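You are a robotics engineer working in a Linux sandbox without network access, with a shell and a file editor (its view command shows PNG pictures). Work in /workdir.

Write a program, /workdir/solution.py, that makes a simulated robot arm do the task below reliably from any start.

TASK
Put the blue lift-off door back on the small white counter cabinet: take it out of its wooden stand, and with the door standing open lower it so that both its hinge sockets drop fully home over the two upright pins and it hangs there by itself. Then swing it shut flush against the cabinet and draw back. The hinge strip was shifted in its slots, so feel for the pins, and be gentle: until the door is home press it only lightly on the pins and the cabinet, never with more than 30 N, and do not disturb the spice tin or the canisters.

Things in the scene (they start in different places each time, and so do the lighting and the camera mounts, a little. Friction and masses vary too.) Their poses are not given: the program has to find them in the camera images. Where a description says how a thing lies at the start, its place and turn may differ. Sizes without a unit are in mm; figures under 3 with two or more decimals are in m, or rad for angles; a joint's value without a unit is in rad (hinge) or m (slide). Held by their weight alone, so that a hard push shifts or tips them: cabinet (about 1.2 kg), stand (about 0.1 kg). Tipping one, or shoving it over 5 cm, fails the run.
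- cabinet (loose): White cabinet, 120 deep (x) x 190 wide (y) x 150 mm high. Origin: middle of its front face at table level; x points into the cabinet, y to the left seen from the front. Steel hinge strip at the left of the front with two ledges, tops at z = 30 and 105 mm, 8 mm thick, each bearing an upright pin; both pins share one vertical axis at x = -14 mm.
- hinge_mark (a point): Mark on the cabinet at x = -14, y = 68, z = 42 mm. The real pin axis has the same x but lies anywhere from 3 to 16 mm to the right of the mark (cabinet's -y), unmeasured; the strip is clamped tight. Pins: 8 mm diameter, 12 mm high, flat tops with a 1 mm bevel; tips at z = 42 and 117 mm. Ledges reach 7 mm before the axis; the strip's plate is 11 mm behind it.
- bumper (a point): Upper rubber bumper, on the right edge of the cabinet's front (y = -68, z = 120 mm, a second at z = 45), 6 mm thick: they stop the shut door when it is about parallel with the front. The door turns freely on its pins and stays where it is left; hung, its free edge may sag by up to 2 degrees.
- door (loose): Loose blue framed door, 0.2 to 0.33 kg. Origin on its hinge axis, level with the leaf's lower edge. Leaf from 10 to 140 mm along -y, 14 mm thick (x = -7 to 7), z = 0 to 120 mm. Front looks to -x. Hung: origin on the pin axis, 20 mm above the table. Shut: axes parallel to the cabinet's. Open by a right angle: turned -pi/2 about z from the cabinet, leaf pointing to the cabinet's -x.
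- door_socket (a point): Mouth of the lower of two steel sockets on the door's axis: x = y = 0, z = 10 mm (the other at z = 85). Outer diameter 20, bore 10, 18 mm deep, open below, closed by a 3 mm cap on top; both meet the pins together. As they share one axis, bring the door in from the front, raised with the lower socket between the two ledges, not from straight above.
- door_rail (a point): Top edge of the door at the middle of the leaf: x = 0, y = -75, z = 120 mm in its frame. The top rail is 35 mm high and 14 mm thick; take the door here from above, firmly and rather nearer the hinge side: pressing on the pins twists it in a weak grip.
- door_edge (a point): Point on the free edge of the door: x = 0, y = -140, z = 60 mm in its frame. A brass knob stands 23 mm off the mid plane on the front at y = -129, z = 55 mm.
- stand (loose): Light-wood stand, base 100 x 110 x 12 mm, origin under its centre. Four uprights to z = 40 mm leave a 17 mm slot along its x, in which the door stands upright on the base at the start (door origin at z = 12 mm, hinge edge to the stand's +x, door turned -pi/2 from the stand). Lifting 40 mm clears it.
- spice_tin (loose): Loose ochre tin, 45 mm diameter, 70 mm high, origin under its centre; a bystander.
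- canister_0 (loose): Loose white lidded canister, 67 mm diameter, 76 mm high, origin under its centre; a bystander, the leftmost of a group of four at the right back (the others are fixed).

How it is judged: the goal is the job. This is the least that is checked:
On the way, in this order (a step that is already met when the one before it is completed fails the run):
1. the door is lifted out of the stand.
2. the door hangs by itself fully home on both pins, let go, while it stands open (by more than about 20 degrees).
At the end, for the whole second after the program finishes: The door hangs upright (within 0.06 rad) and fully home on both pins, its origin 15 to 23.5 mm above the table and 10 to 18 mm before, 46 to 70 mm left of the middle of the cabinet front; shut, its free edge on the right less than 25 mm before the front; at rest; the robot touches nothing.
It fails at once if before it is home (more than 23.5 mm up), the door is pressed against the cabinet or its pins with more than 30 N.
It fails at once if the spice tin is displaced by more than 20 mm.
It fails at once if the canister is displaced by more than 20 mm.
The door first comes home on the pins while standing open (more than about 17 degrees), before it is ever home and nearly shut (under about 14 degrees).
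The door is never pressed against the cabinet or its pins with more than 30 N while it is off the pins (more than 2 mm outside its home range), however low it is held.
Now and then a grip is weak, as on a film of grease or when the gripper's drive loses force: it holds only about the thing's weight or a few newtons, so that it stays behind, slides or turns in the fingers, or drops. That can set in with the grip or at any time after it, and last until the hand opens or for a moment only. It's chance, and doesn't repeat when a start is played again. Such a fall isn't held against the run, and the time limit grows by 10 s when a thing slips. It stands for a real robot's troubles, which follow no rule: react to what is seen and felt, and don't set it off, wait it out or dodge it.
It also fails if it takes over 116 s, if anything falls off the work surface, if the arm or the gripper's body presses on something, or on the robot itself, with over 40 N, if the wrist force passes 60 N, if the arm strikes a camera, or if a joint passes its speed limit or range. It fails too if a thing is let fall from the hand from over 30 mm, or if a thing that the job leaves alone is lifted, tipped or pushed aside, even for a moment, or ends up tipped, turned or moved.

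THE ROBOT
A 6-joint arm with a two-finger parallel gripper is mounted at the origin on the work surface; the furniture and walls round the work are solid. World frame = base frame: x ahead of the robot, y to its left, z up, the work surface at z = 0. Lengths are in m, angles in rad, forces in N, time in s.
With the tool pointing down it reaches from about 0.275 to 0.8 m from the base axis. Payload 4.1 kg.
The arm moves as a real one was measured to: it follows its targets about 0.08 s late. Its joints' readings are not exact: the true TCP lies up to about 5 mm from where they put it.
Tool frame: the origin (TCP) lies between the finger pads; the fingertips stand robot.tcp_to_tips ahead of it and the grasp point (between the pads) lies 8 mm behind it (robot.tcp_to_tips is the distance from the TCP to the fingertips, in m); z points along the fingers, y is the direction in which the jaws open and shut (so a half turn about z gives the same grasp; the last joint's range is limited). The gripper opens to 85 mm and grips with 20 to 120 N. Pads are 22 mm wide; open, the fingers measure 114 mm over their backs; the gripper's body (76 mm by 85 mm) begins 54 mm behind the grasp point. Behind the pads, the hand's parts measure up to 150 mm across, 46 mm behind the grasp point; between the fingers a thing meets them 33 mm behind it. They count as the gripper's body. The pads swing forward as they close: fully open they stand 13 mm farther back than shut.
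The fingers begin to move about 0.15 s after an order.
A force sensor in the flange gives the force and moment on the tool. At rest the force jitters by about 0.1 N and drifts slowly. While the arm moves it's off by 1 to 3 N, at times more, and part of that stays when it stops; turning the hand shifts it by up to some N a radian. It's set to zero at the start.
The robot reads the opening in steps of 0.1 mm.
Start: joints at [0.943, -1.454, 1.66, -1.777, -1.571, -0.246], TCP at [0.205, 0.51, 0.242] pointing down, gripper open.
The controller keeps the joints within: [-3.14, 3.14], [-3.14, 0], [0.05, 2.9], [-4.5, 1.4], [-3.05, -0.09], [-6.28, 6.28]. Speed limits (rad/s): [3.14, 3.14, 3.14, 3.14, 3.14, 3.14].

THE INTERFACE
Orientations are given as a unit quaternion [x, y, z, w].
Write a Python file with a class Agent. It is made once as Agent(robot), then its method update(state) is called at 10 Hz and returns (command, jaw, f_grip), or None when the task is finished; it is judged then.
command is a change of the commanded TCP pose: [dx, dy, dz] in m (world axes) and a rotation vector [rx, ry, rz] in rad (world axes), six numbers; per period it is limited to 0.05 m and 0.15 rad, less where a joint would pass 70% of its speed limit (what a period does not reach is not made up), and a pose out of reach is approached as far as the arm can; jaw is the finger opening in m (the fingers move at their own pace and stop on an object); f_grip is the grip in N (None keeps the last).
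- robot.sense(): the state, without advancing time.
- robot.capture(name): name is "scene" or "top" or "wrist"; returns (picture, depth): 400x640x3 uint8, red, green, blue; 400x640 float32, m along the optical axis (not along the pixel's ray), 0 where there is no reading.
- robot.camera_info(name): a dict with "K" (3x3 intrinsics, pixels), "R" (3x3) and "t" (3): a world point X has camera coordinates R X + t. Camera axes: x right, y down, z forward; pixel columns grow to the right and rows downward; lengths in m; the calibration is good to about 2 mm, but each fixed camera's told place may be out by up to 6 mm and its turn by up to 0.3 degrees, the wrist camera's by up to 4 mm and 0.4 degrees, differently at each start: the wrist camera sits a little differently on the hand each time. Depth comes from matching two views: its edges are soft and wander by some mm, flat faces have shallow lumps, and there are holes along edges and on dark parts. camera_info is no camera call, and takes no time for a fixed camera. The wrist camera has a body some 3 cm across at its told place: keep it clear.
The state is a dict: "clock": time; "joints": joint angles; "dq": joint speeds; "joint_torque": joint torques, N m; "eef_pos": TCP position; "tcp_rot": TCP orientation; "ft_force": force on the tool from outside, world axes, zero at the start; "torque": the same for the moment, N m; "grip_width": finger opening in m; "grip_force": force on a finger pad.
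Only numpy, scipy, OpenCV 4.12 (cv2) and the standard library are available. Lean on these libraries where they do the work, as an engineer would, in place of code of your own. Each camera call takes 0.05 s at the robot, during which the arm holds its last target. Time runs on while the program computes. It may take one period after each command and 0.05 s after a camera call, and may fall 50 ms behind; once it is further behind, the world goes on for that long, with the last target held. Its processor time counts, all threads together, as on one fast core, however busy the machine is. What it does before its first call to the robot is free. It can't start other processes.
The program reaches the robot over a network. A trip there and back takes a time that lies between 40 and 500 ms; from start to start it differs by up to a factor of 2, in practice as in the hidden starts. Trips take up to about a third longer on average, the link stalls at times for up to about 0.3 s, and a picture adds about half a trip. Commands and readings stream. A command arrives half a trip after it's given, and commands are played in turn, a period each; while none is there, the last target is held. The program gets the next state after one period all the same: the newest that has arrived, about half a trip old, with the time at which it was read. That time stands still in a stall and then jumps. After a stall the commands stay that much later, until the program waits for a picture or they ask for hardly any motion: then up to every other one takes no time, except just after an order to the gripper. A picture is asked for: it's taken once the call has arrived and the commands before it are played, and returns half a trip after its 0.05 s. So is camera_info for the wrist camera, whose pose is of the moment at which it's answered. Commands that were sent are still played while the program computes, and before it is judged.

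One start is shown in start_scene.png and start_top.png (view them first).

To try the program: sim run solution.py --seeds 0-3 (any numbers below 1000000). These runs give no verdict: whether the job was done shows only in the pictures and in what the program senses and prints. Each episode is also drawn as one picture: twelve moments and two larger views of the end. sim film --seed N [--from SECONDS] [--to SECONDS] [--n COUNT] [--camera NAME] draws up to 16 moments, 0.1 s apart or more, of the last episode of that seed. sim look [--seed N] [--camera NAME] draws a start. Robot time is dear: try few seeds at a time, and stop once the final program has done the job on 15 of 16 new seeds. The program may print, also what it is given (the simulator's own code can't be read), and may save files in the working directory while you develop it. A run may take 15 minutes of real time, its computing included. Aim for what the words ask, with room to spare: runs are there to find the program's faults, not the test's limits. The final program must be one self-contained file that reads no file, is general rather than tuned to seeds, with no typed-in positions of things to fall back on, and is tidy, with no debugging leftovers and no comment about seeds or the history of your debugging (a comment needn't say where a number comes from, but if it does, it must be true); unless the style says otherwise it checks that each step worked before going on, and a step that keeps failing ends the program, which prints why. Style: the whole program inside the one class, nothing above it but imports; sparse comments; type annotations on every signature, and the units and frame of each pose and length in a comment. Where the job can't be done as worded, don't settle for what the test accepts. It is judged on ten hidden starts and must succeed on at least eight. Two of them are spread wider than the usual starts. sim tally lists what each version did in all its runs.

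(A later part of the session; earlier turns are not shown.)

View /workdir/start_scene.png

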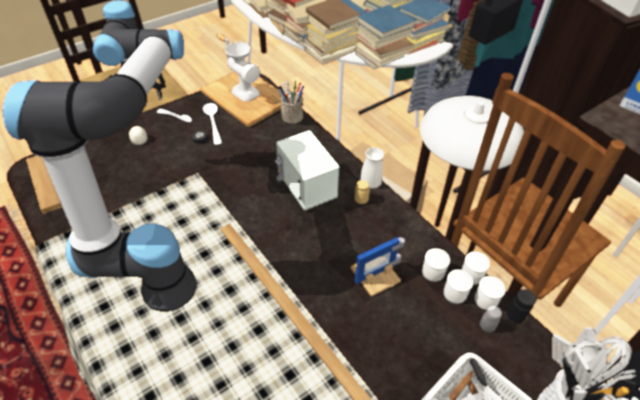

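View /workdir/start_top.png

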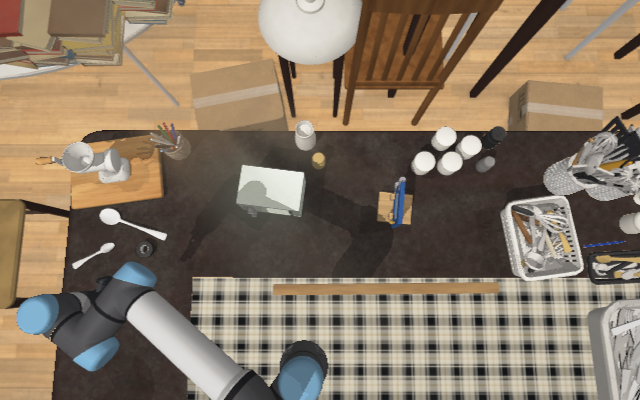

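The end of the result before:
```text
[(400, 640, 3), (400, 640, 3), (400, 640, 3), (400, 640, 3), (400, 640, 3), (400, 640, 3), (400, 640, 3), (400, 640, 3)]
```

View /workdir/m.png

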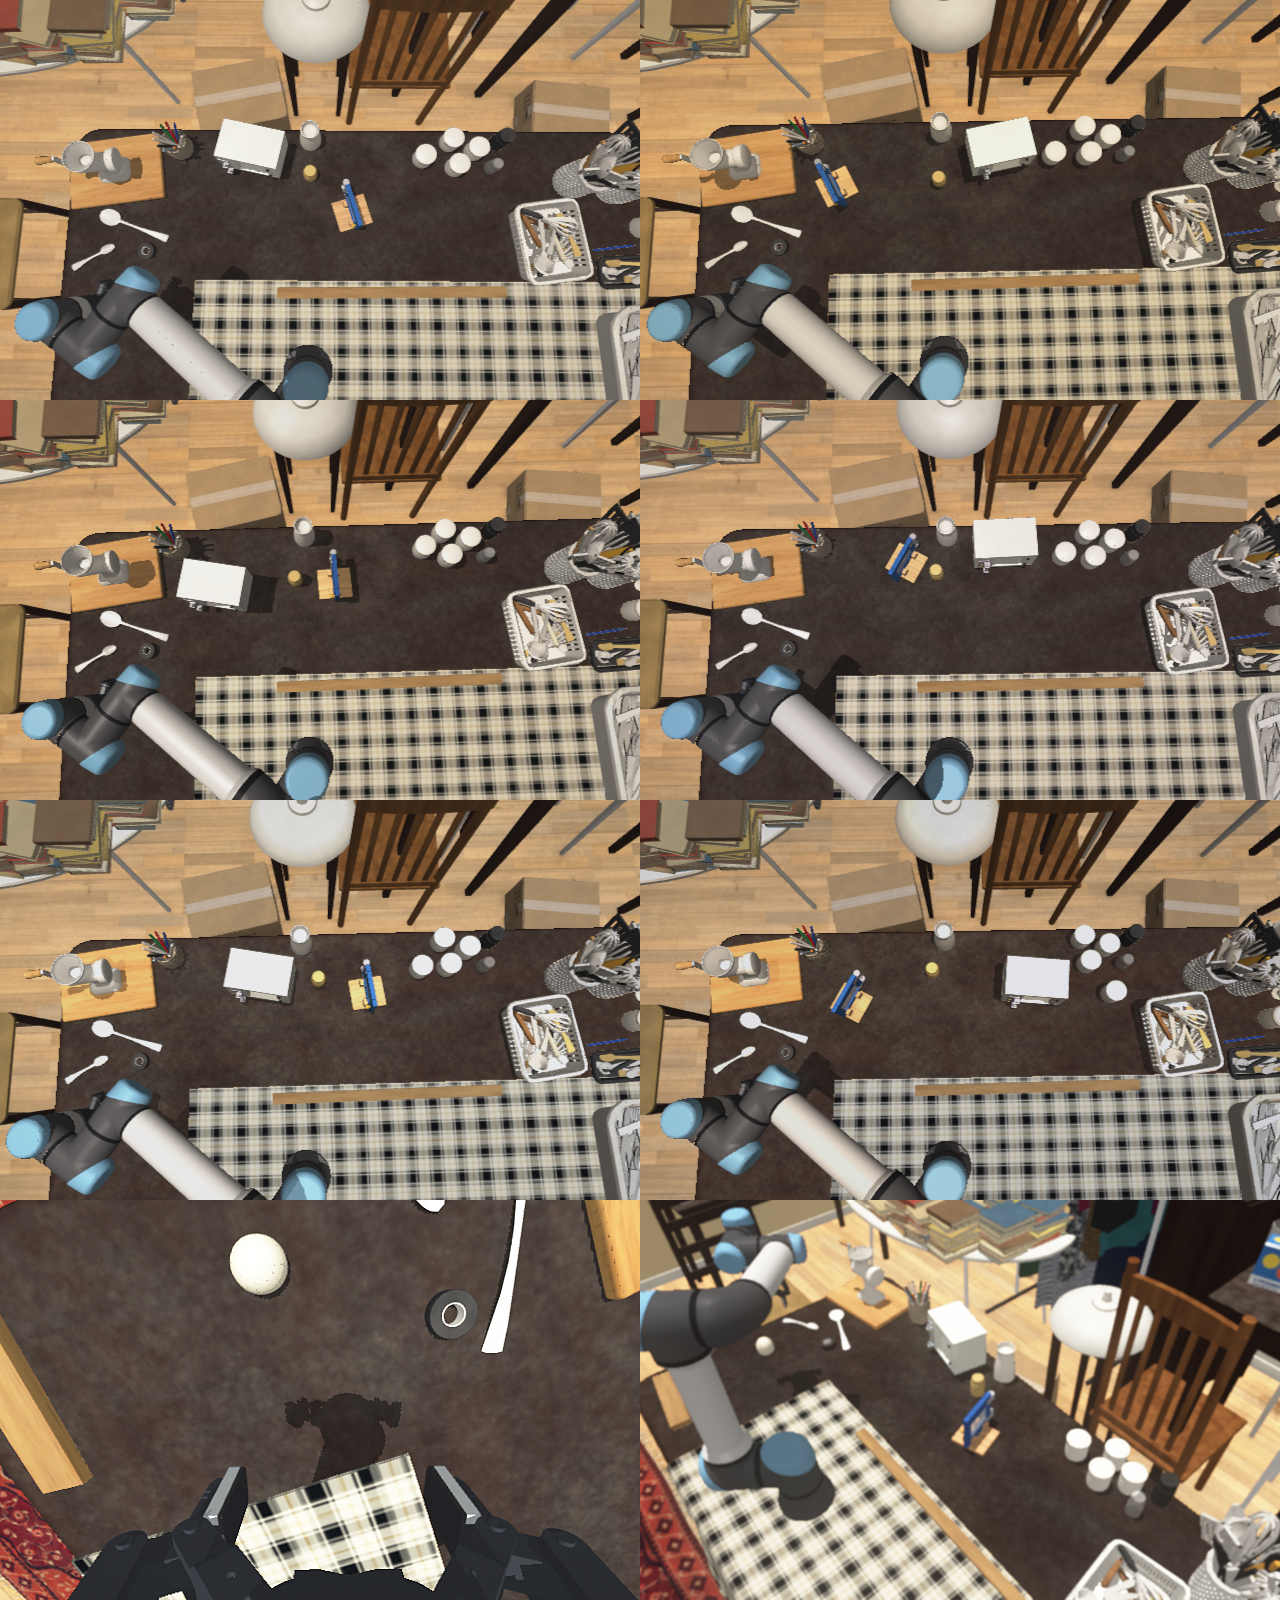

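```bash
cd /workdir; mkdir -p d; cat > p0.py <<'E'
import numpy as np, pickle, time
class Agent:
    def __init__(s, robot):
        s.r=robot; s.n=0
        print([a for a in dir(robot) if not a.startswith('_')], robot.tcp_to_tips)
    def update(s, st):
        print(st)
        out={'st':st}
        for c in ['top','scene','wrist']:
            t=s.r.sense()['clock']
            im,d=s.r.capture(c); ci=s.r.camera_info(c)
            out[c]=(im,d,ci); print(c,ci,t,s.r.sense()['clock'])
        pickle.dump(out,open('d/p0_%d.pkl'%(time.time()*1000%1e8),'wb'))
        return None
E
sim run p0.py --seeds 0-1; ls d
```

```text
seed 0: ran (2.89 s)
  peaks (forces smoothed over 0.04 s; joint_speed as a share of its limit): {'wrist_N': 0.02, 'joint_speed': 0.0}
  printed:
    ['PlanningError', 'camera_info', 'capture', 'sense', 'tcp_to_tips'] 0.011
    {'clock': 0.0, 'joints': array([ 0.9429  , -1.4535  ,  1.660008, -1.777296, -1.5708  , -0.246108]), 'dq': array([ 0.00109963, -0.00036524, -0.00159115, -0.00129789, -0.0014712 ,
           -0.00034752]), 'joint_torque': array([ 8.49971428e-03, -2.79576082e+01, -2.26390042e+01, -2.51335981e+00,
           -8.41119276e-03,  4.23637630e-03]), 'eef_pos': array([0.20490501, 0.51038345, 0.24230186]), 'tcp_rot': array([ 8.28426409e-01,  5.60097924e-01, -3.28626795e-06,  3.14760706e-06]), 'ft_force': array([0., 0., 0.]), 'torque': array([-5.16562912e-05, -7.26820520e-04,  4.39661291e-04]), 'grip_force': 0.0, 'grip_width': 0.08540999999999999}
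    top {'K': array([[431.99356086,   0.        , 320.09411458],
           [  0.        , 431.99356086, 198.43593414],
           [  0.        ,   0.        ,   1.        ]]), 'R': array([[ 0.00261561, -0.99999422,  0.00217137],
           [-0.98729948, -0.00292731, -0.15884324],
           [ 0.15884868, -0.00172832, -0.98730143]]), 't': array([-0.03603494,  0.53038922,  1.33312775])} 0.0 0.2667
    scene {'K': array([[516.48627789,   0.        , 320.95178161],
           [  0.        , 516.48627789, 199.82672953],
           [  0.        ,   0.        ,   1.        ]]), 'R': array([[ 0.7680071 , -0.64000482, -0.02364141],
           [-0.48310984, -0.55470917, -0.67742352],
           [ 0.42044021,  0.53168747, -0.7352132 ]]), 't': array([-0.41615389,  0.27238514,  1.41777909])} 0.2667 0.7667
    wrist {'K': array([[307.62479344,   0.        , 319.81200584],
           [  0.        , 307.62479344, 201.28335452],
           [  0.        ,   0.        ,   1.        ]]), 'R': array([[ 0.92799362, -0.37259158,  0.00183228],
           [-0.35365001, -0.87924742,  0.31914832],
           [-0.11730095, -0.29681559, -0.94770301]]), 't': array([0.00449092, 0.47937421, 0.55628095])} 0.7667 1.4667
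seed 1: ran (2.63 s)
  peaks (forces smoothed over 0.04 s; joint_speed as a share of its limit): {'wrist_N': 0.02, 'joint_speed': 0.0}
  printed:
    ['PlanningError', 'camera_info', 'capture', 'sense', 'tcp_to_tips'] 0.011
    {'clock': 0.0, 'joints': array([ 0.9429  , -1.4535  ,  1.659996, -1.777308, -1.5708  , -0.246096]), 'dq': array([-0.00020794,  0.00055651, -0.00131227, -0.00058963,  0.00216737,
            0.00130234]), 'joint_torque': array([ 1.07700074e-02, -2.79713367e+01, -2.26338226e+01, -2.51180505e+00,
            3.15771551e-03,  9.79797344e-03]), 'eef_pos': array([0.20490928, 0.51038933, 0.24230886]), 'tcp_rot': array([ 8.28429770e-01,  5.60092953e-01,  7.99278450e-06, -9.49128259e-07]), 'ft_force': array([0., 0., 0.]), 'torque': array([0.00842426, 0.00561585, 0.00317435]), 'grip_force': 0.0, 'grip_width': 0.08540999999999999}
    top {'K': array([[431.99356086,   0.        , 320.09411458],
           [  0.        , 431.99356086, 198.43593414],
           [  0.        ,   0.        ,   1.        ]]), 'R': array([[-0.0191486 , -0.99980835,  0.00407362],
           [-0.99072414,  0.01842606, -0.1346334 ],
           [ 0.13453253, -0.00661388, -0.9908871 ]]), 't': array([-0.04257765,  0.49760988,  1.34109507])} 0.0 0.25
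    scene {'K': array([[516.48627789,   0.        , 320.95178161],
           [  0.        , 516.48627789, 199.82672953],
           [  0.        ,   0.        ,   1.        ]]), 'R': array([[ 0.77479057, -0.63221272, -0.00258038],
           [-0.46318036, -0.56485027, -0.6829408 ],
           [ 0.43030633,  0.53033127, -0.73046917]]), 't': array([-0.43493077,  0.29287198,  1.39749738])} 0.25 0.6
    wrist {'K': array([[307.62479344,   0.        , 319.81200584],
           [  0.        , 307.62479344, 201.28335452],
           [  0.        ,   0.        ,   1.        ]]), 'R': array([[ 0.92799373, -0.37259131,  0.00183223],
           [-0.35364973, -0.87924751,  0.31914838],
           [-0.11730093, -0.29681566, -0.94770299]]), 't': array([0.00448965, 0.47937516, 0.55627662])} 0.6 1.225
2 run
p0_14331296.pkl
p0_14331521.pkl
```

```bash
cd /workdir; cat > v.py <<'E'
import pickle,glob,numpy as np,cv2
from scipy.spatial.transform import Rotation as Ro
def cloud(d,ci):
    K,R,t=ci['K'],ci['R'],ci['t']
    v,u=np.mgrid[:400,:640]
    P=np.stack([(u-K[0,2])/K[0,0]*d,(v-K[1,2])/K[1,1]*d,d],-1)
    return (P-t)@R
if __name__=='__main__':
  rows=[]
  for f in sorted(glob.glob('d/p0*')):
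    o=pickle.load(open(f,'rb'))
    im,d,ci=o['top']; P=cloud(d,ci)
    z=np.clip(P[...,2]/0.2*255+30,0,255).astype(np.uint8); c=cv2.applyColorMap(z,cv2.COLORMAP_JET); c[d==0]=0
    rows.append(np.hstack([cv2.resize(x[100:260,150:480],None,fx=2.5,fy=2.5,interpolation=0) for x in (im[...,::-1],c)]))
    st=o['st'];Rt=Ro.from_quat(st['tcp_rot']).as_matrix(); ci=o['wrist'][2]
    print(Rt.T@(-ci['R'].T@ci['t']-st['eef_pos']), Rt.T@ci['R'].T, Rt)
    ci=o['top'][2];print(-ci['R'].T@ci['t'])
    ci=o['scene'][2];print(-ci['R'].T@ci['t'])
  im,d,ci=o['wrist']; P=cloud(d,ci)
  z=np.clip(P[...,2]/0.03*255+128,0,255).astype(np.uint8); c=cv2.applyColorMap(z,cv2.COLORMAP_JET); c[d==0]=0
  rows.append(cv2.resize(np.hstack([im[...,::-1],c]),(rows[0].shape[1],515)))
  print(d[d>0].min())
  cv2.imwrite('m.png',np.vstack(rows))
E
python3 v.py
```

View /workdir/m.png

```text
[ 0.08185656 -0.00516216 -0.13187499] [[-1.56798273e-07 -9.47700014e-01 -3.19162471e-01]
 [ 9.99998335e-01 -5.82572261e-04  1.72936041e-03]
 [-1.82485009e-03 -3.19161939e-01  9.47698436e-01]] [[ 3.72591767e-01  9.27995353e-01  1.21797211e-05]
 [ 9.27995353e-01 -3.72591767e-01  1.05259768e-05]
 [ 1.43061213e-05  7.38083234e-06 -1.00000000e+00]]
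[ 0.31175791 -0.04286864  1.39604216]
[-0.12871916 -0.8506765   1.21972069]
[ 0.08186105 -0.0051613  -0.13188831] [[-1.24869741e-05 -9.47707456e-01 -3.19140373e-01]
 [ 9.99998324e-01 -5.96099699e-04  1.73102880e-03]
 [-1.83074838e-03 -3.19139816e-01  9.47705875e-01]] [[ 3.72580631e-01  9.27999824e-01 -1.91892597e-06]
 [ 9.27999824e-01 -3.72580631e-01 -8.89638534e-06]
 [-8.97079868e-06  1.53385790e-06 -1.00000000e+00]]
[ 0.31198168 -0.03217805  1.40052591]
[-0.14489026 -0.86906134  1.21705154]
0.07081608
```

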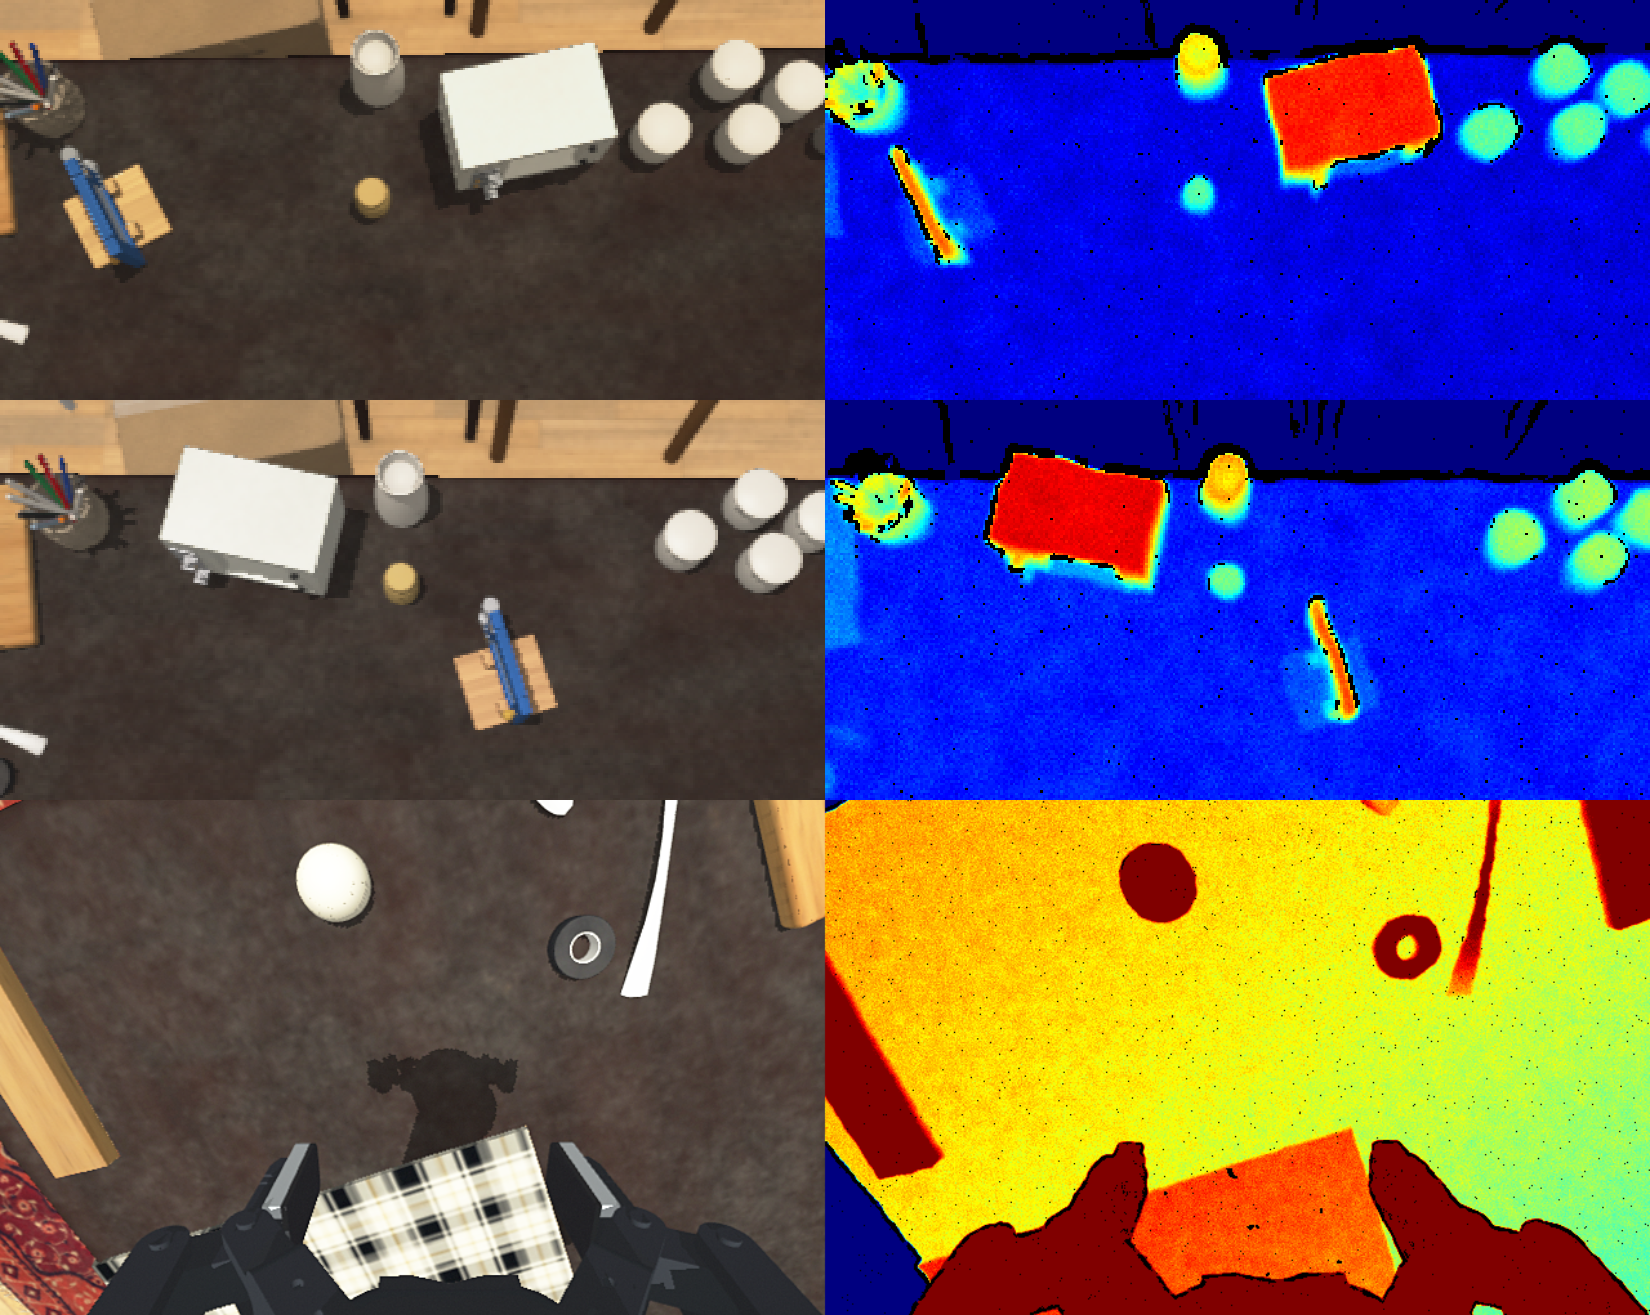

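```bash
cd /workdir; cat > p1.py <<'E'
import numpy as np, pickle, time, cv2
from scipy.spatial.transform import Rotation as Ro
def cloud(d,ci):
    K,R,t=ci['K'],ci['R'],ci['t']
    v,u=np.mgrid[:400,:640]
    P=np.stack([(u-K[0,2])/K[0,0]*d,(v-K[1,2])/K[1,1]*d,d],-1)
    return (P-t)@R
def down(yaw): return Ro.from_euler('z',yaw)*Ro.from_euler('x',np.pi)
def find(im,d,ci):
    P=cloud(d,ci); ok=(d>0)&(P[...,0]>.25)&(P[...,0]<.85)&(abs(P[...,1])<.55)
    z=P[...,2]-np.median(P[...,2][ok&(abs(P[...,2])<.02)])
    hsv=cv2.cvtColor(im,cv2.COLOR_RGB2HSV)
    m=ok&(abs(z-.15)<.012)&(hsv[...,1]<70)
    n,l,s,_=cv2.connectedComponentsWithStats(m.astype(np.uint8)); k=1+np.argmax(s[1:,4])
    (cx,cy),(w,h),a=cv2.minAreaRect((P[l==k][:,:2]*1000).astype(np.float32))
    a=np.radians(a)+(np.pi/2 if w>h else 0); a=(a+np.pi/2)%np.pi-np.pi/2
    print('cab',cx,cy,w,h,a)
    cab=np.array([cx,cy])/1000-.06*np.array([np.cos(a),np.sin(a)])
    m=ok&(z>.10)&(z<.145)&(abs(hsv[...,0].astype(int)-108)<12)&(hsv[...,1]>110)
    n,l,s,_=cv2.connectedComponentsWithStats(m.astype(np.uint8)); k=1+np.argmax(s[1:,4])
    q=P[l==k][:,:2]; c=q.mean(0); e=np.linalg.svd(q-c,full_matrices=False)[2][0]; e*=np.sign(e[0])
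    print('door',c,e,np.ptp((q-c)@e),len(q))
    return cab,a,c,np.arctan2(e[1],e[0])
class Agent:
    def __init__(s, robot):
        s.r=robot; s.g=None; s.jaw=.085; s.f=110; s.out={}; s.log=[]
    def update(s, st):
        s.st=st
        if s.g is None:
            s.p=st['eef_pos'].copy(); s.R=Ro.from_quat(st['tcp_rot']); s.g=s.run()
        s.log.append((st,s.p.copy()))
        c=next(s.g,None)
        if c is None:
            s.out['log']=s.log
            pickle.dump(s.out,open('d/p1_%d.pkl'%(time.time()*1000%1e8),'wb')); return None
        return c,s.jaw,s.f
    def move(s,p,R,v=.25):
        p=np.array(p,float); p0,R0=s.p.copy(),s.R; rv=(R*R0.inv()).as_rotvec()
        n=int(max(np.linalg.norm(p-p0)/v,np.linalg.norm(rv)/.8)*15)+3
        for i in range(1,n+1):
            t=i/n; t=t*t*(3-2*t); q=p0+(p-p0)*t; Q=Ro.from_rotvec(rv*t)*R0
            c=np.r_[q-s.p,(Q*s.R.inv()).as_rotvec()]; s.p,s.R=q,Q
            yield c
    def wait(s,n):
        for i in range(n): yield np.zeros(6)
    def snap(s,name,c='wrist'):
        im,d=s.r.capture(c); st=s.r.sense(); ci=s.r.camera_info(c); s.out[name]=(im,d,ci,st); return im,d,ci
    def run(s):
        s.snap('w0')
        cab,a,c,b=find(*s.snap('top','top'))
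        ex=np.array([np.cos(a),np.sin(a)]); ey=np.array([-ex[1],ex[0]]); e=np.array([np.cos(b),np.sin(b)])
        pin=cab-.014*ex+.058*ey
        yield from s.move([*(pin-.14*ex),.2],down(a)); yield from s.wait(3); s.snap('cab')
        g=c+.015*e
        yield from s.move([*g,.2],down(b)); yield from s.wait(3); im,d,ci=s.snap('door')
        P=cloud(d,ci); hsv=cv2.cvtColor(im,cv2.COLOR_RGB2HSV)
        m=(d>0)&(abs(P[...,2]-.132)<.009)&(abs(hsv[...,0].astype(int)-108)<12)&(hsv[...,1]>110)
        q=P[m][:,:2]; c=q.mean(0); e=np.linalg.svd(q-c,full_matrices=False)[2][0]; e*=np.sign(e[0]); b=np.arctan2(e[1],e[0])
        t=(q-c)@e; print('door',c,e,np.ptp(t),len(q),np.median(P[m][:,2]))
        g=c+(np.percentile(t,99.5)-.05)*e; s.jaw=.045
        yield from s.move([*g,.16],down(b)); yield from s.wait(2); s.snap('door2')
        yield from s.move([*g,.103],down(b),.1); yield from s.wait(2); s.snap('pre')
        s.jaw=0; yield from s.wait(12); s.snap('grip')
        yield from s.move([*g,.103+.045],down(b),.1); yield from s.wait(3); s.snap('lift')
        yield from s.move([*g,.103+.1],down(b),.1)
        yield from s.move([*(pin-.12*ex),.2],down(a),.2)
        yield from s.move([*(pin-.12*ex),.131],down(a),.1);yield from s.wait(3); s.snap('h60')
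        yield from s.move([*(pin-.09*ex),.131],down(a),.1);yield from s.wait(3); s.snap('h30'); s.snap('sc','scene')
        yield from s.move([*(pin-.12*ex),.131],down(a),.1)
        yield from s.move([*(pin-.12*ex),.099],down(a),.05); yield from s.wait(8)
        f0=s.st['ft_force'].copy()
        for i in range(90):
            print(round(s.st['clock'],2),s.p[2].round(4),s.st['eef_pos'][2].round(5),(s.st['ft_force']-f0).round(1),s.st['torque'].round(2))
            if s.st['ft_force'][2]-f0[2]>12: break
            s.p[2]-=.0002; yield np.array([0,0,-.0002,0,0,0])
        for i in range(10):
            print(round(s.st['clock'],2),s.p[2].round(4),s.st['eef_pos'][2].round(5),(s.st['ft_force']-f0).round(1),s.st['torque'].round(2))
            yield np.zeros(6)
        s.jaw=.03; yield from s.wait(10); s.snap('stand')
E
sim run p1.py --seeds 0; ls d pics
```

```text
seed 0: ran (41.32 s)
  peaks (forces smoothed over 0.04 s; joint_speed as a share of its limit): {'wrist_N': 2.8, 'joint_speed': 0.23}
  printed:
    cab 679.2332153320312 177.45489501953125 189.16526794433594 114.00495910644531 -0.20862165346855654
    door [ 0.49351593 -0.1348289 ] [0.95607499 0.29312218] 0.1270343914402285 186
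    door [ 0.50451867 -0.13426019] [0.96147401 0.27489584] 0.1382933996191923 3193 0.13619354907399117
    28.12 0.099 0.099 [0. 0. 0.] [-0.23 -0.17 -0.06]
    28.23 0.0988 0.099 [ 0.2 -0.1 -0.1] [-0.22 -0.18 -0.07]
    28.35 0.0986 0.099 [ 0.1 -0.1 -0.1] [-0.23 -0.16 -0.06]
    28.42 0.0984 0.099 [-0.   0.2  0.1] [-0.22 -0.17 -0.08]
    28.42 0.0982 0.099 [-0.   0.2  0.1] [-0.22 -0.17 -0.08]
    28.42 0.098 0.099 [-0.   0.2  0.1] [-0.22 -0.17 -0.08]
    28.73 0.0978 0.09864 [ 0.7  0.5 -0.3] [-0.2  -0.19 -0.07]
    28.85 0.0976 0.09857 [ 0.9  0.6 -0. ] [-0.22 -0.19 -0.05]
    28.94 0.0974 0.09829 [0.9 0.2 0.6] [-0.21 -0.19 -0.07]
    29.02 0.0972 0.09798 [0.9 0.2 0.4] [-0.21 -0.18 -0.08]
    29.13 0.097 0.0977 [ 0.7 -0.2  0.3] [-0.22 -0.18 -0.06]
    29.25 0.0968 0.09747 [ 0.5 -0.2 -0.1] [-0.23 -0.18 -0.07]
    29.35 0.0966 0.09727 [ 0.9 -0.1  0.4] [-0.22 -0.19 -0.08]
    29.4 0.0964 0.09718 [ 0.8 -0.3 -0.2] [-0.23 -0.18 -0.06]
    29.54 0.0962 0.09689 [ 0.5  0.1 -0.3] [-0.23 -0.17 -0.06]
    29.64 0.096 0.09672 [ 0.8 -0.  -0.7] [-0.23 -0.18 -0.07]
    29.73 0.0958 0.09658 [ 1.   0.1 -0.4] [-0.23 -0.18 -0.07]
    29.85 0.0956 0.09634 [ 1.1  0.5 -0.4] [-0.22 -0.18 -0.07]
    29.9 0.0954 0.09624 [ 0.6  0.6 -0.5] [-0.21 -0.18 -0.05]
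    30.03 0.0952 0.09598 [ 0.8  0.2 -0.1] [-0.21 -0.19 -0.06]
    30.14 0.095 0.09576 [1.  0.3 0.2] [-0.22 -0.2  -0.07]
    30.15 0.0948 0.09574 [0.9 0.1 0.2] [-0.22 -0.2  -0.07]
    30.34 0.0946 0.09536 [ 1.3  0.2 -0. ] [-0.23 -0.21 -0.07]
    30.45 0.0944 0.0952 [ 1.4  0.2 -0.1] [-0.22 -0.21 -0.07]
    30.55 0.0942 0.09503 [ 1.3 -0.3 -0.1] [-0.23 -0.2  -0.08]
    30.65 0.094 0.09477 [1.3 0.1 0. ] [-0.22 -0.2  -0.08]
    30.75 0.0938 0.09457 [0.9 0.3 0.4] [-0.21 -0.2  -0.08]
    30.83 0.0936 0.0944 [1.4 0.2 0.6] [-0.21 -0.2  -0.07]
    30.93 0.0934 0.09423 [ 0.9 -0.1  0.8] [-0.22 -0.19 -0.08]
    31.05 0.0932 0.09397 [ 1.  -0.1  0.3] [-0.24 -0.21 -0.07]
    31.13 0.093 0.09381 [ 1.1 -0.2  0.5] [-0.23 -0.2  -0.06]
    31.22 0.0928 0.09363 [ 1.3 -0.2  0.4] [-0.23 -0.22 -0.08]
    31.35 0.0926 0.09338 [ 1.4 -0.2  0.1] [-0.23 -0.21 -0.08]
    31.44 0.0924 0.09319 [ 1.4 -0.1  0.2] [-0.23 -0.2  -0.07]
    31.54 0.0922 0.09299 [ 1.1 -0.   0.4] [-0.22 -0.2  -0.08]
    31.65 0.092 0.09278 [ 0.9 -0.3  0.3] [-0.22 -0.19 -0.06]
    31.73 0.0918 0.09263 [ 1.  -0.2  0.1] [-0.23 -0.2  -0.07]
    31.82 0.0916 0.09244 [ 1.1 -0.1  0.5] [-0.22 -0.19 -0.06]
    31.82 0.0914 0.09244 [ 1.1 -0.1  0.5] [-0.22 -0.19 -0.06]
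    32.03 0.0912 0.092 [1.4 0.  0.4] [-0.22 -0.21 -0.07]
    32.13 0.091 0.09183 [ 1.3 -0.1  0.3] [-0.23 -0.21 -0.07]
    32.23 0.0908 0.09163 [0.9 0.1 0.3] [-0.22 -0.2  -0.07]
    32.35 0.0906 0.09132 [0.6 0.4 0.2] [-0.21 -0.18 -0.06]
    32.44 0.0904 0.09114 [1.  0.3 0.1] [-0.2  -0.19 -0.08]
    32.55 0.0902 0.09093 [ 1.  -0.1 -0.1] [-0.21 -0.2  -0.07]
    32.63 0.09 0.09075 [ 1.  -0.6  0.1] [-0.24 -0.19 -0.07]
    32.73 0.0898 0.09056 [ 0.9 -0.1  0.4] [-0.23 -0.2  -0.07]
    32.81 0.0896 0.09041 [ 0.6 -0.1  0.5] [-0.23 -0.17 -0.07]
    32.92 0.0894 0.09018 [ 0.  -0.3  0.6] [-0.23 -0.16 -0.06]
    33.03 0.0892 0.08996 [ 0.2 -0.1  0.7] [-0.21 -0.16 -0.06]
    33.15 0.089 0.08972 [0.6 0.2 0.7] [-0.22 -0.18 -0.07]
    33.23 0.0888 0.08956 [ 0.6 -0.1  0.8] [-0.22 -0.19 -0.07]
    33.3 0.0886 0.08943 [0.8 0.1 0.5] [-0.21 -0.19 -0.06]
    33.44 0.0884 0.08914 [1.1 0.2 0.7] [-0.22 -0.19 -0.08]
    33.55 0.0882 0.08892 [0.8 0.3 0.1] [-0.22 -0.19 -0.07]
    33.62 0.088 0.0888 [ 0.8  0.2 -0. ] [-0.22 -0.18 -0.08]
    33.75 0.0878 0.08852 [ 0.9  0.2 -0.1] [-0.21 -0.19 -0.07]
    33.85 0.0876 0.08832 [0.8 0.  0.3] [-0.21 -0.19 -0.07]
    33.94 0.0874 0.08814 [ 0.7 -0.1  0.3] [-0.22 -0.18 -0.07]
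    34.02 0.0872 0.08797 [ 0.5 -0.3  0.2] [-0.22 -0.18 -0.07]
    34.14 0.087 0.08774 [ 0.8 -0.2  0.3] [-0.22 -0.17 -0.06]
    34.22 0.0868 0.08759 [ 0.5 -0.1  0.1] [-0.22 -0.18 -0.07]
    34.35 0.0866 0.08732 [ 1.4 -0.2  0.1] [-0.24 -0.21 -0.07]
    34.42 0.0864 0.08718 [ 1.2 -0.5  0.1] [-0.24 -0.2  -0.08]
    34.55 0.0862 0.08692 [ 0.9 -0.4  0.6] [-0.22 -0.19 -0.08]
    34.63 0.086 0.08676 [ 1.  -0.   0.5] [-0.23 -0.2  -0.07]
    34.73 0.0858 0.08656 [ 1.1 -0.   0.8] [-0.21 -0.2  -0.07]
    34.85 0.0856 0.08633 [ 1.2 -0.1  0.5] [-0.22 -0.21 -0.08]
    34.93 0.0854 0.08617 [ 1.3 -0.   0.3] [-0.23 -0.21 -0.08]
    35.05 0.0852 0.08594 [1.2 0.1 0.1] [-0.23 -0.2  -0.08]
    35.13 0.085 0.08577 [ 1.5  0.2 -0.2] [-0.23 -0.21 -0.08]
    35.24 0.0848 0.08556 [ 1.1 -0.1  0.1] [-0.23 -0.2  -0.07]
    35.35 0.0846 0.08534 [ 1.  -0.1  0.2] [-0.23 -0.2  -0.08]
    35.41 0.0844 0.08522 [ 0.9 -0.3 -0.1] [-0.23 -0.18 -0.08]
    35.55 0.0842 0.08494 [ 0.8 -0.5  0. ] [-0.24 -0.19 -0.07]
    35.62 0.084 0.08479 [ 1.  -0.6  0.1] [-0.23 -0.19 -0.07]
    35.74 0.0838 0.08456 [ 0.6 -0.5 -0.3] [-0.24 -0.19 -0.06]
    35.82 0.0836 0.08441 [ 0.1 -0.5  0. ] [-0.25 -0.16 -0.07]
    35.94 0.0834 0.08415 [ 0.2 -0.7  0.3] [-0.24 -0.17 -0.06]
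    36.04 0.0832 0.08395 [ 0.6 -0.4  0.9] [-0.23 -0.18 -0.06]
    36.15 0.083 0.08374 [ 0.6 -0.3  0.8] [-0.22 -0.2  -0.08]
    36.23 0.0828 0.08361 [ 1.3 -0.   0.6] [-0.22 -0.2  -0.08]
    36.32 0.0826 0.08344 [1.  0.1 0.4] [-0.22 -0.19 -0.08]
    36.43 0.0824 0.08321 [ 0.6 -0.1  0.1] [-0.23 -0.17 -0.07]
    36.55 0.0822 0.08297 [0.9 0.2 0.3] [-0.22 -0.19 -0.06]
    36.64 0.082 0.08279 [0.5 0.  0. ] [-0.21 -0.17 -0.07]
    36.74 0.0818 0.08259 [ 0.2  0.2 -0.1] [-0.23 -0.17 -0.07]
    36.8 0.0816 0.08248 [0.4 0.1 0.4] [-0.22 -0.18 -0.06]
    36.93 0.0814 0.08221 [0.9 0.6 0.1] [-0.21 -0.19 -0.07]
    37.03 0.0812 0.082 [ 1.   0.  -0.2] [-0.22 -0.18 -0.07]
    37.14 0.081 0.08179 [ 0.9 -0.1  0.5] [-0.22 -0.2  -0.07]
    37.2 0.081 0.08167 [ 1.1 -0.6  0.4] [-0.22 -0.19 -0.07]
    37.33 0.081 0.0814 [ 0.9 -0.5  0.3] [-0.24 -0.2  -0.08]
    37.43 0.081 0.08121 [ 1.2 -0.6  0.6] [-0.25 -0.2  -0.07]
    37.52 0.081 0.08105 [ 1.1 -0.7  0.5] [-0.24 -0.21 -0.07]
    37.65 0.081 0.08101 [ 1.2 -0.7  0.6] [-0.24 -0.2  -0.08]
    37.74 0.081 0.081 [ 1.  -0.8  0.5] [-0.25 -0.19 -0.08]
    37.85 0.081 0.081 [ 1.1 -0.8  0.5] [-0.24 -0.2  -0.08]
    37.92 0.081 0.081 [ 1.3 -0.9  0.4] [-0.25 -0.2  -0.07]
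    38.05 0.081 0.081 [ 1.1 -0.9  0.4] [-0.25 -0.2  -0.08]
seed 0 drawn, picture: /workdir/pics/film_3_0.png
1 run
d:
p0_14331296.pkl
p0_14331521.pkl
p1_14506197.pkl

pics:
film_3_0.png
look_1.png
look_2.png
look_3.png
look_4.png
look_5.png
look_6.png
look_7.png
look_8.png
```

```bash
cd /workdir; cat > v1.py <<'E'
from v import *
o=pickle.load(open(sorted(glob.glob('d/p1*'))[-1],'rb'))
ims=[o[k][0][...,::-1] for k in ['cab','door','door2','pre','grip','lift','h60','h30']]
cv2.imwrite('m.png',np.vstack([np.hstack(ims[i:i+2]) for i in range(0,8,2)]))
for k in o:
    if k!='log': print(k,o[k][3]['clock'],o[k][3]['grip_width'],o[k][3]['grip_force'],o[k][3]['ft_force'].round(2),o[k][3]['torque'].round(3))
E
python3 v1.py
```

View /workdir/m.png

View /workdir/pics/film_3_0.png

```text
w0 0.2667 0.08540999999999999 0.0 [-0.01 -0.12 -0.02] [-0.01  -0.006 -0.003]
top 1.075 0.08540999999999999 0.0 [-0.1  -0.14 -0.01] [ 0.001 -0.006  0.008]
cab 4.75 0.08502 0.0 [ 4.53 -6.62 -0.93] [-0.23  -0.16  -0.072]
door 8.525 0.08502 0.0 [ 4.16 -2.92  0.04] [-0.122 -0.161 -0.039]
door2 9.9167 0.04498 0.0 [ 4.36 -4.25  0.31] [-0.158 -0.165 -0.045]
pre 12.025 0.04498 0.0 [ 4.96 -3.55 -0.22] [-0.126 -0.183 -0.045]
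grip 14.0 0.013779999999999999 14.896814525127411 [ 4.63 -3.43 -0.58] [-0.112 -0.216 -0.027]
lift 15.9333 0.0 0.0 [ 5.16 -3.36 -0.68] [-0.141 -0.189 -0.04 ]
h60 22.7417 0.0 0.0 [ 5.26 -6.11  0.06] [-0.218 -0.194 -0.066]
h30 24.6833 0.0 0.0 [ 5.58 -6.64 -0.48] [-0.234 -0.188 -0.071]
sc 25.45 0.0 0.0 [ 5.54 -6.72 -0.46] [-0.231 -0.196 -0.074]
stand 39.6167 0.030029999999999998 0.0 [ 5.74 -7.24  0.8 ] [-0.251 -0.205 -0.066]
```

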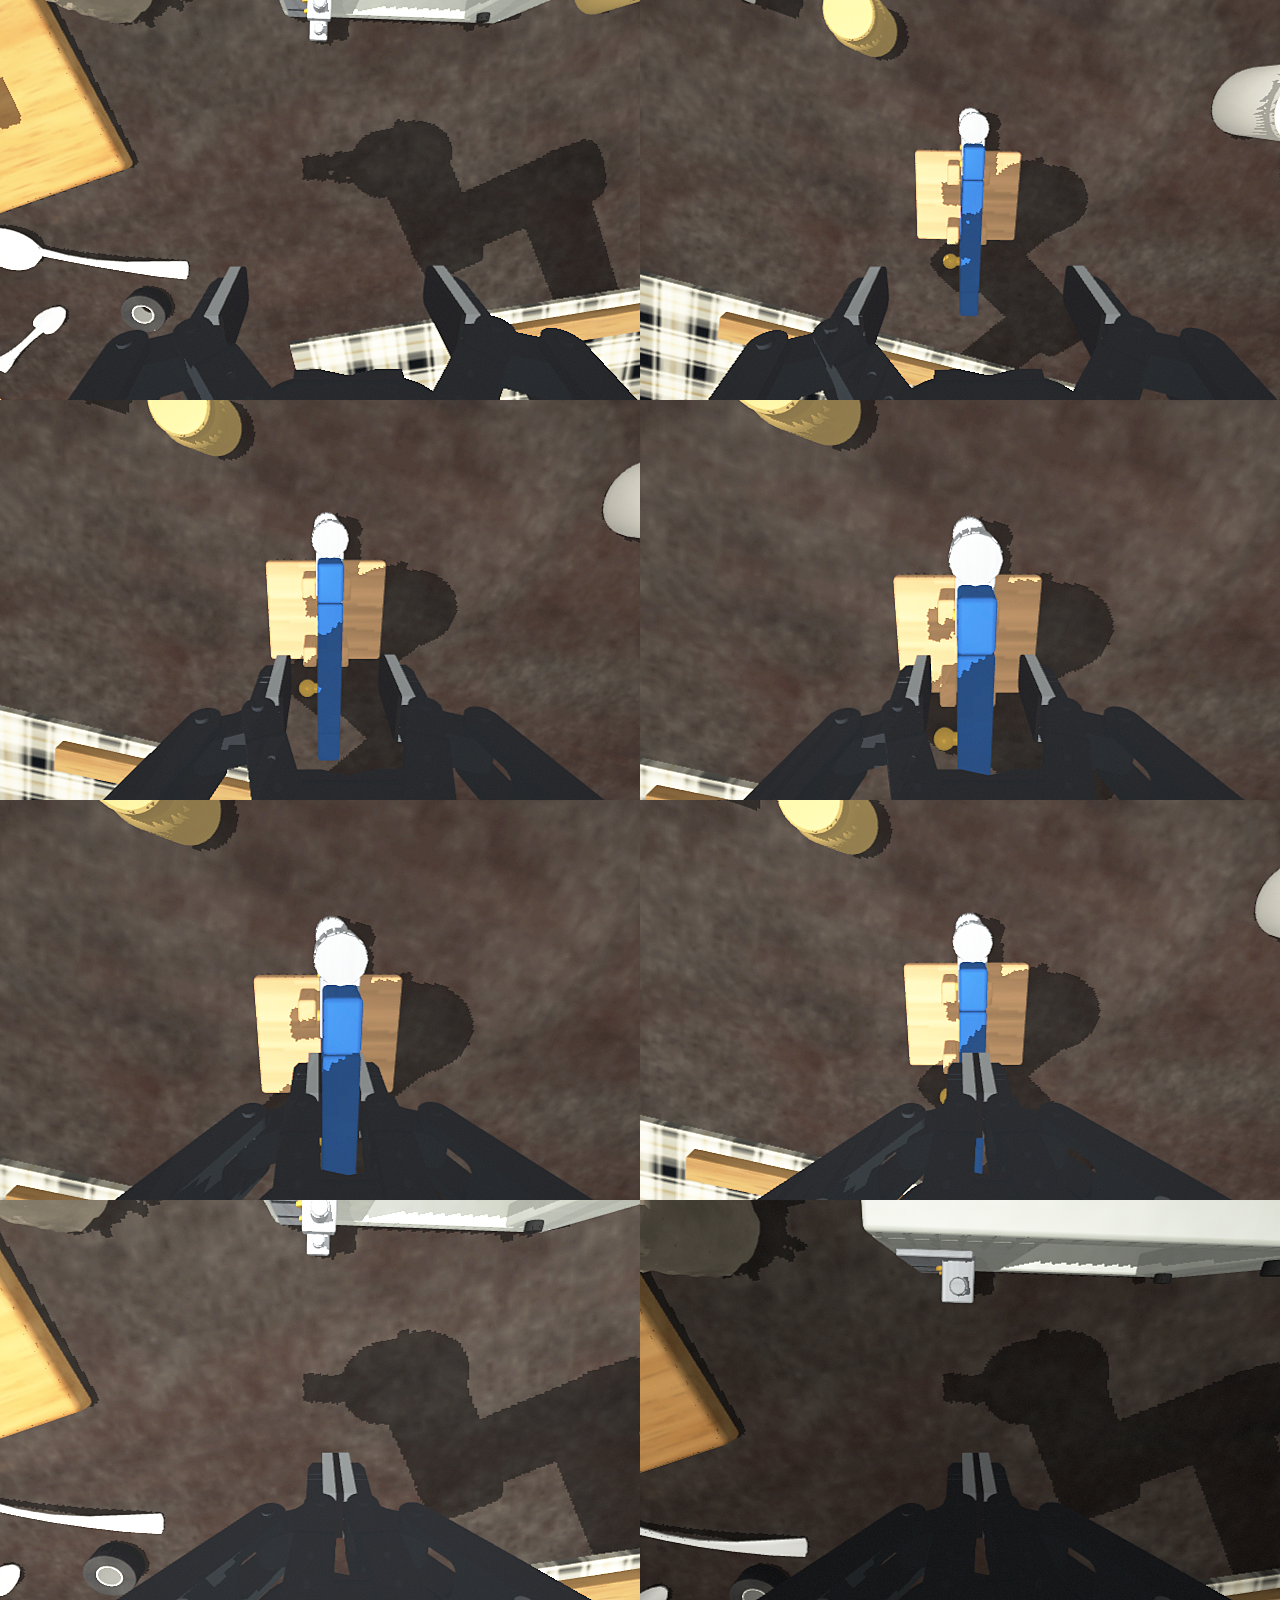

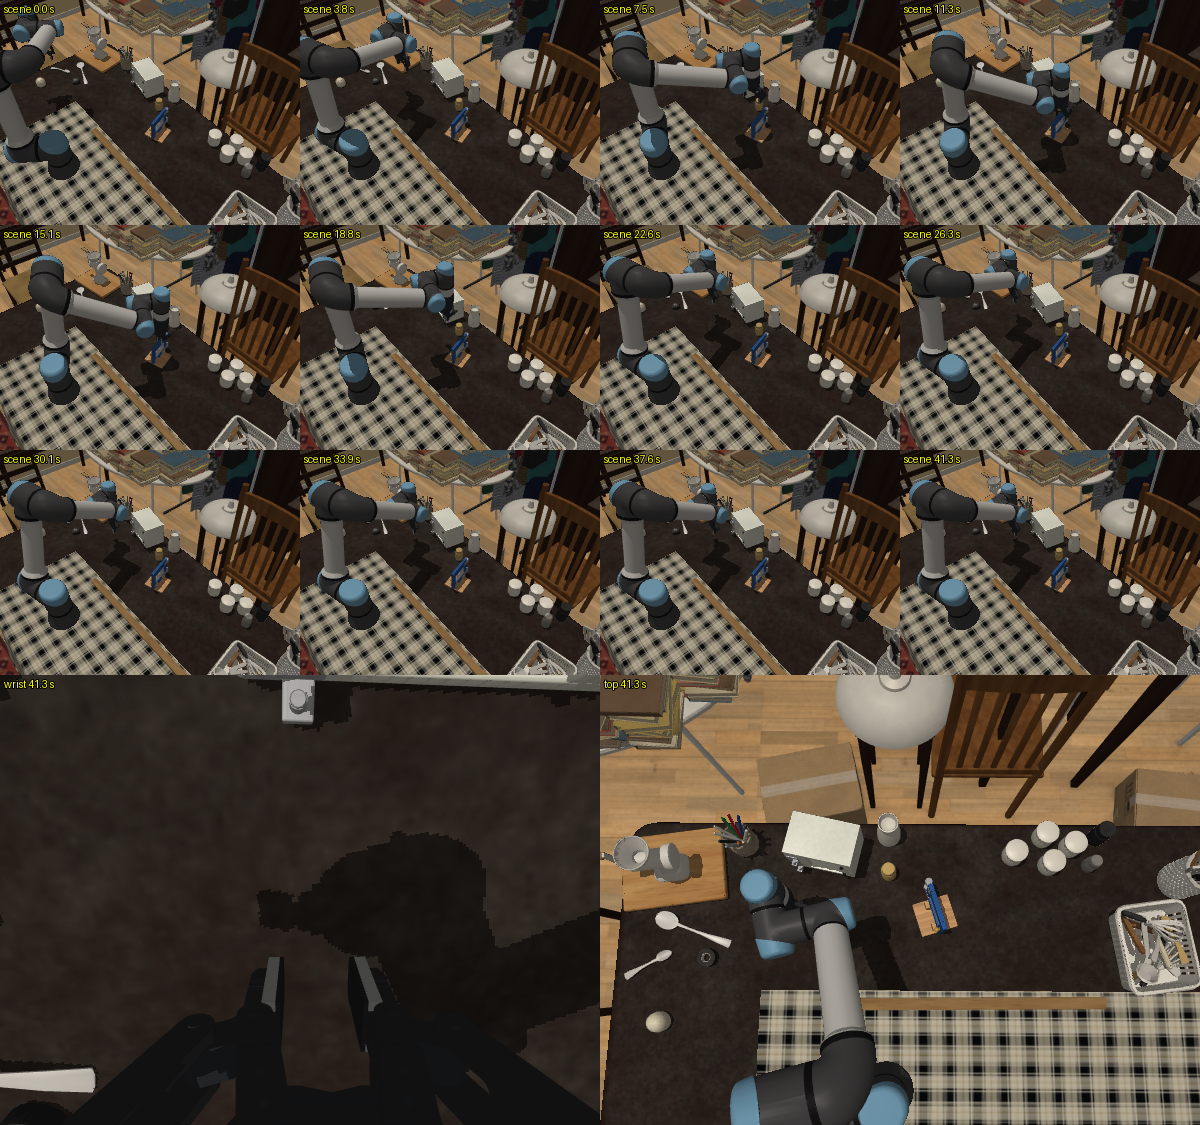

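```bash
cd /workdir; cat > v1.py <<'E'
from v import *
o=pickle.load(open(sorted(glob.glob('d/p1*'))[-1],'rb'))
for st,p in o['log']:
    if 12<st['clock']<16: print(round(st['clock'],2),st['eef_pos'][2].round(4),round(st['grip_width'],4),round(st['grip_force'],1),st['ft_force'].round(1),st['torque'].round(2))
def pan(k,u0,v0,zc,sp,w=130,h=130):
    im,d,ci,st=o[k];P=cloud(d,ci)
    z=np.clip((P[...,2]-zc)/sp*128+128,0,255).astype(np.uint8); c=cv2.applyColorMap(z,cv2.COLORMAP_JET); c[d==0]=0
    return np.vstack([cv2.resize(x[v0:v0+h,u0:u0+w],(520,520),interpolation=0) for x in (im[...,::-1],c)])
cv2.imwrite('m.png',np.hstack([pan('h30',255,10,.113,.02),pan('grip',275,110,.125,.02),pan('cab',255,0,.113,.02)]))
E
python3 v1.py
```

View /workdir/m.png

```text
12.38 0.103 0.045 0.0 [ 5.1 -3.2 -0.1] [-0.12 -0.19 -0.05]
12.51 0.103 0.045 0.0 [ 5.1 -3.3 -0.2] [-0.13 -0.18 -0.04]
12.61 0.103 0.045 0.0 [ 5.1 -3.5 -0.1] [-0.13 -0.19 -0.05]
12.69 0.103 0.045 0.0 [ 5.1 -3.4 -0.1] [-0.14 -0.17 -0.04]
12.79 0.103 0.0415 0.0 [ 5.3 -3.3 -0.2] [-0.13 -0.19 -0.04]
12.91 0.103 0.0242 0.0 [ 5.1 -3.5 -0.2] [-0.14 -0.2  -0.05]
13.0 0.1031 0.0127 107.0 [ 5.8 -4.   0.9] [-0.18 -0.33 -0.07]
13.08 0.1032 0.0127 107.1 [ 5.4 -3.2  1.8] [-0.13 -0.23 -0.07]
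13.18 0.1031 0.0127 107.7 [ 4.9 -2.9  1.6] [-0.07 -0.2  -0.04]
13.31 0.103 0.0138 16.3 [ 4.7 -3.5 -0.7] [-0.12 -0.22 -0.04]
13.41 0.103 0.0138 14.9 [ 4.5 -3.7 -0.7] [-0.12 -0.22 -0.04]
13.48 0.103 0.0138 14.9 [ 4.5 -3.4 -0.6] [-0.11 -0.21 -0.04]
14.35 0.103 0.0138 14.9 [ 4.5 -3.6 -0.4] [-0.12 -0.22 -0.03]
14.45 0.103 0.0138 14.9 [ 4.4 -3.6 -0.5] [-0.12 -0.21 -0.02]
14.58 0.103 0.0138 14.8 [ 4.8 -3.4 -1.6] [-0.13 -0.25 -0.03]
14.68 0.1039 0.0138 14.7 [ 4.4 -3.1 -2.7] [-0.19 -0.2  -0.04]
14.78 0.1071 0.0138 14.7 [ 4.7 -3.2 -2. ] [-0.18 -0.2  -0.05]
14.88 0.1124 0.0138 13.0 [ 4.8 -3.9 -2.5] [-0.14 -0.19 -0.05]
14.97 0.1185 0.0138 10.4 [ 4.  -2.8 -1.5] [-0.09 -0.13 -0.04]
15.08 0.1259 0.0136 14.1 [ 3.9 -2.6 -1.8] [-0.1  -0.14 -0.03]
15.18 0.1325 0.0136 14.5 [ 4.5 -3.1 -1.5] [-0.11 -0.15 -0.04]
15.26 0.1381 0.0135 14.5 [ 4.1 -3.5 -2.1] [-0.12 -0.15 -0.03]
15.38 0.1433 0.0133 14.5 [ 4.4 -4.  -2.3] [-0.15 -0.16 -0.03]
15.47 0.1464 0.0103 1.1 [ 4.5 -3.5  2.1] [-0.17 -0.22 -0.04]
```

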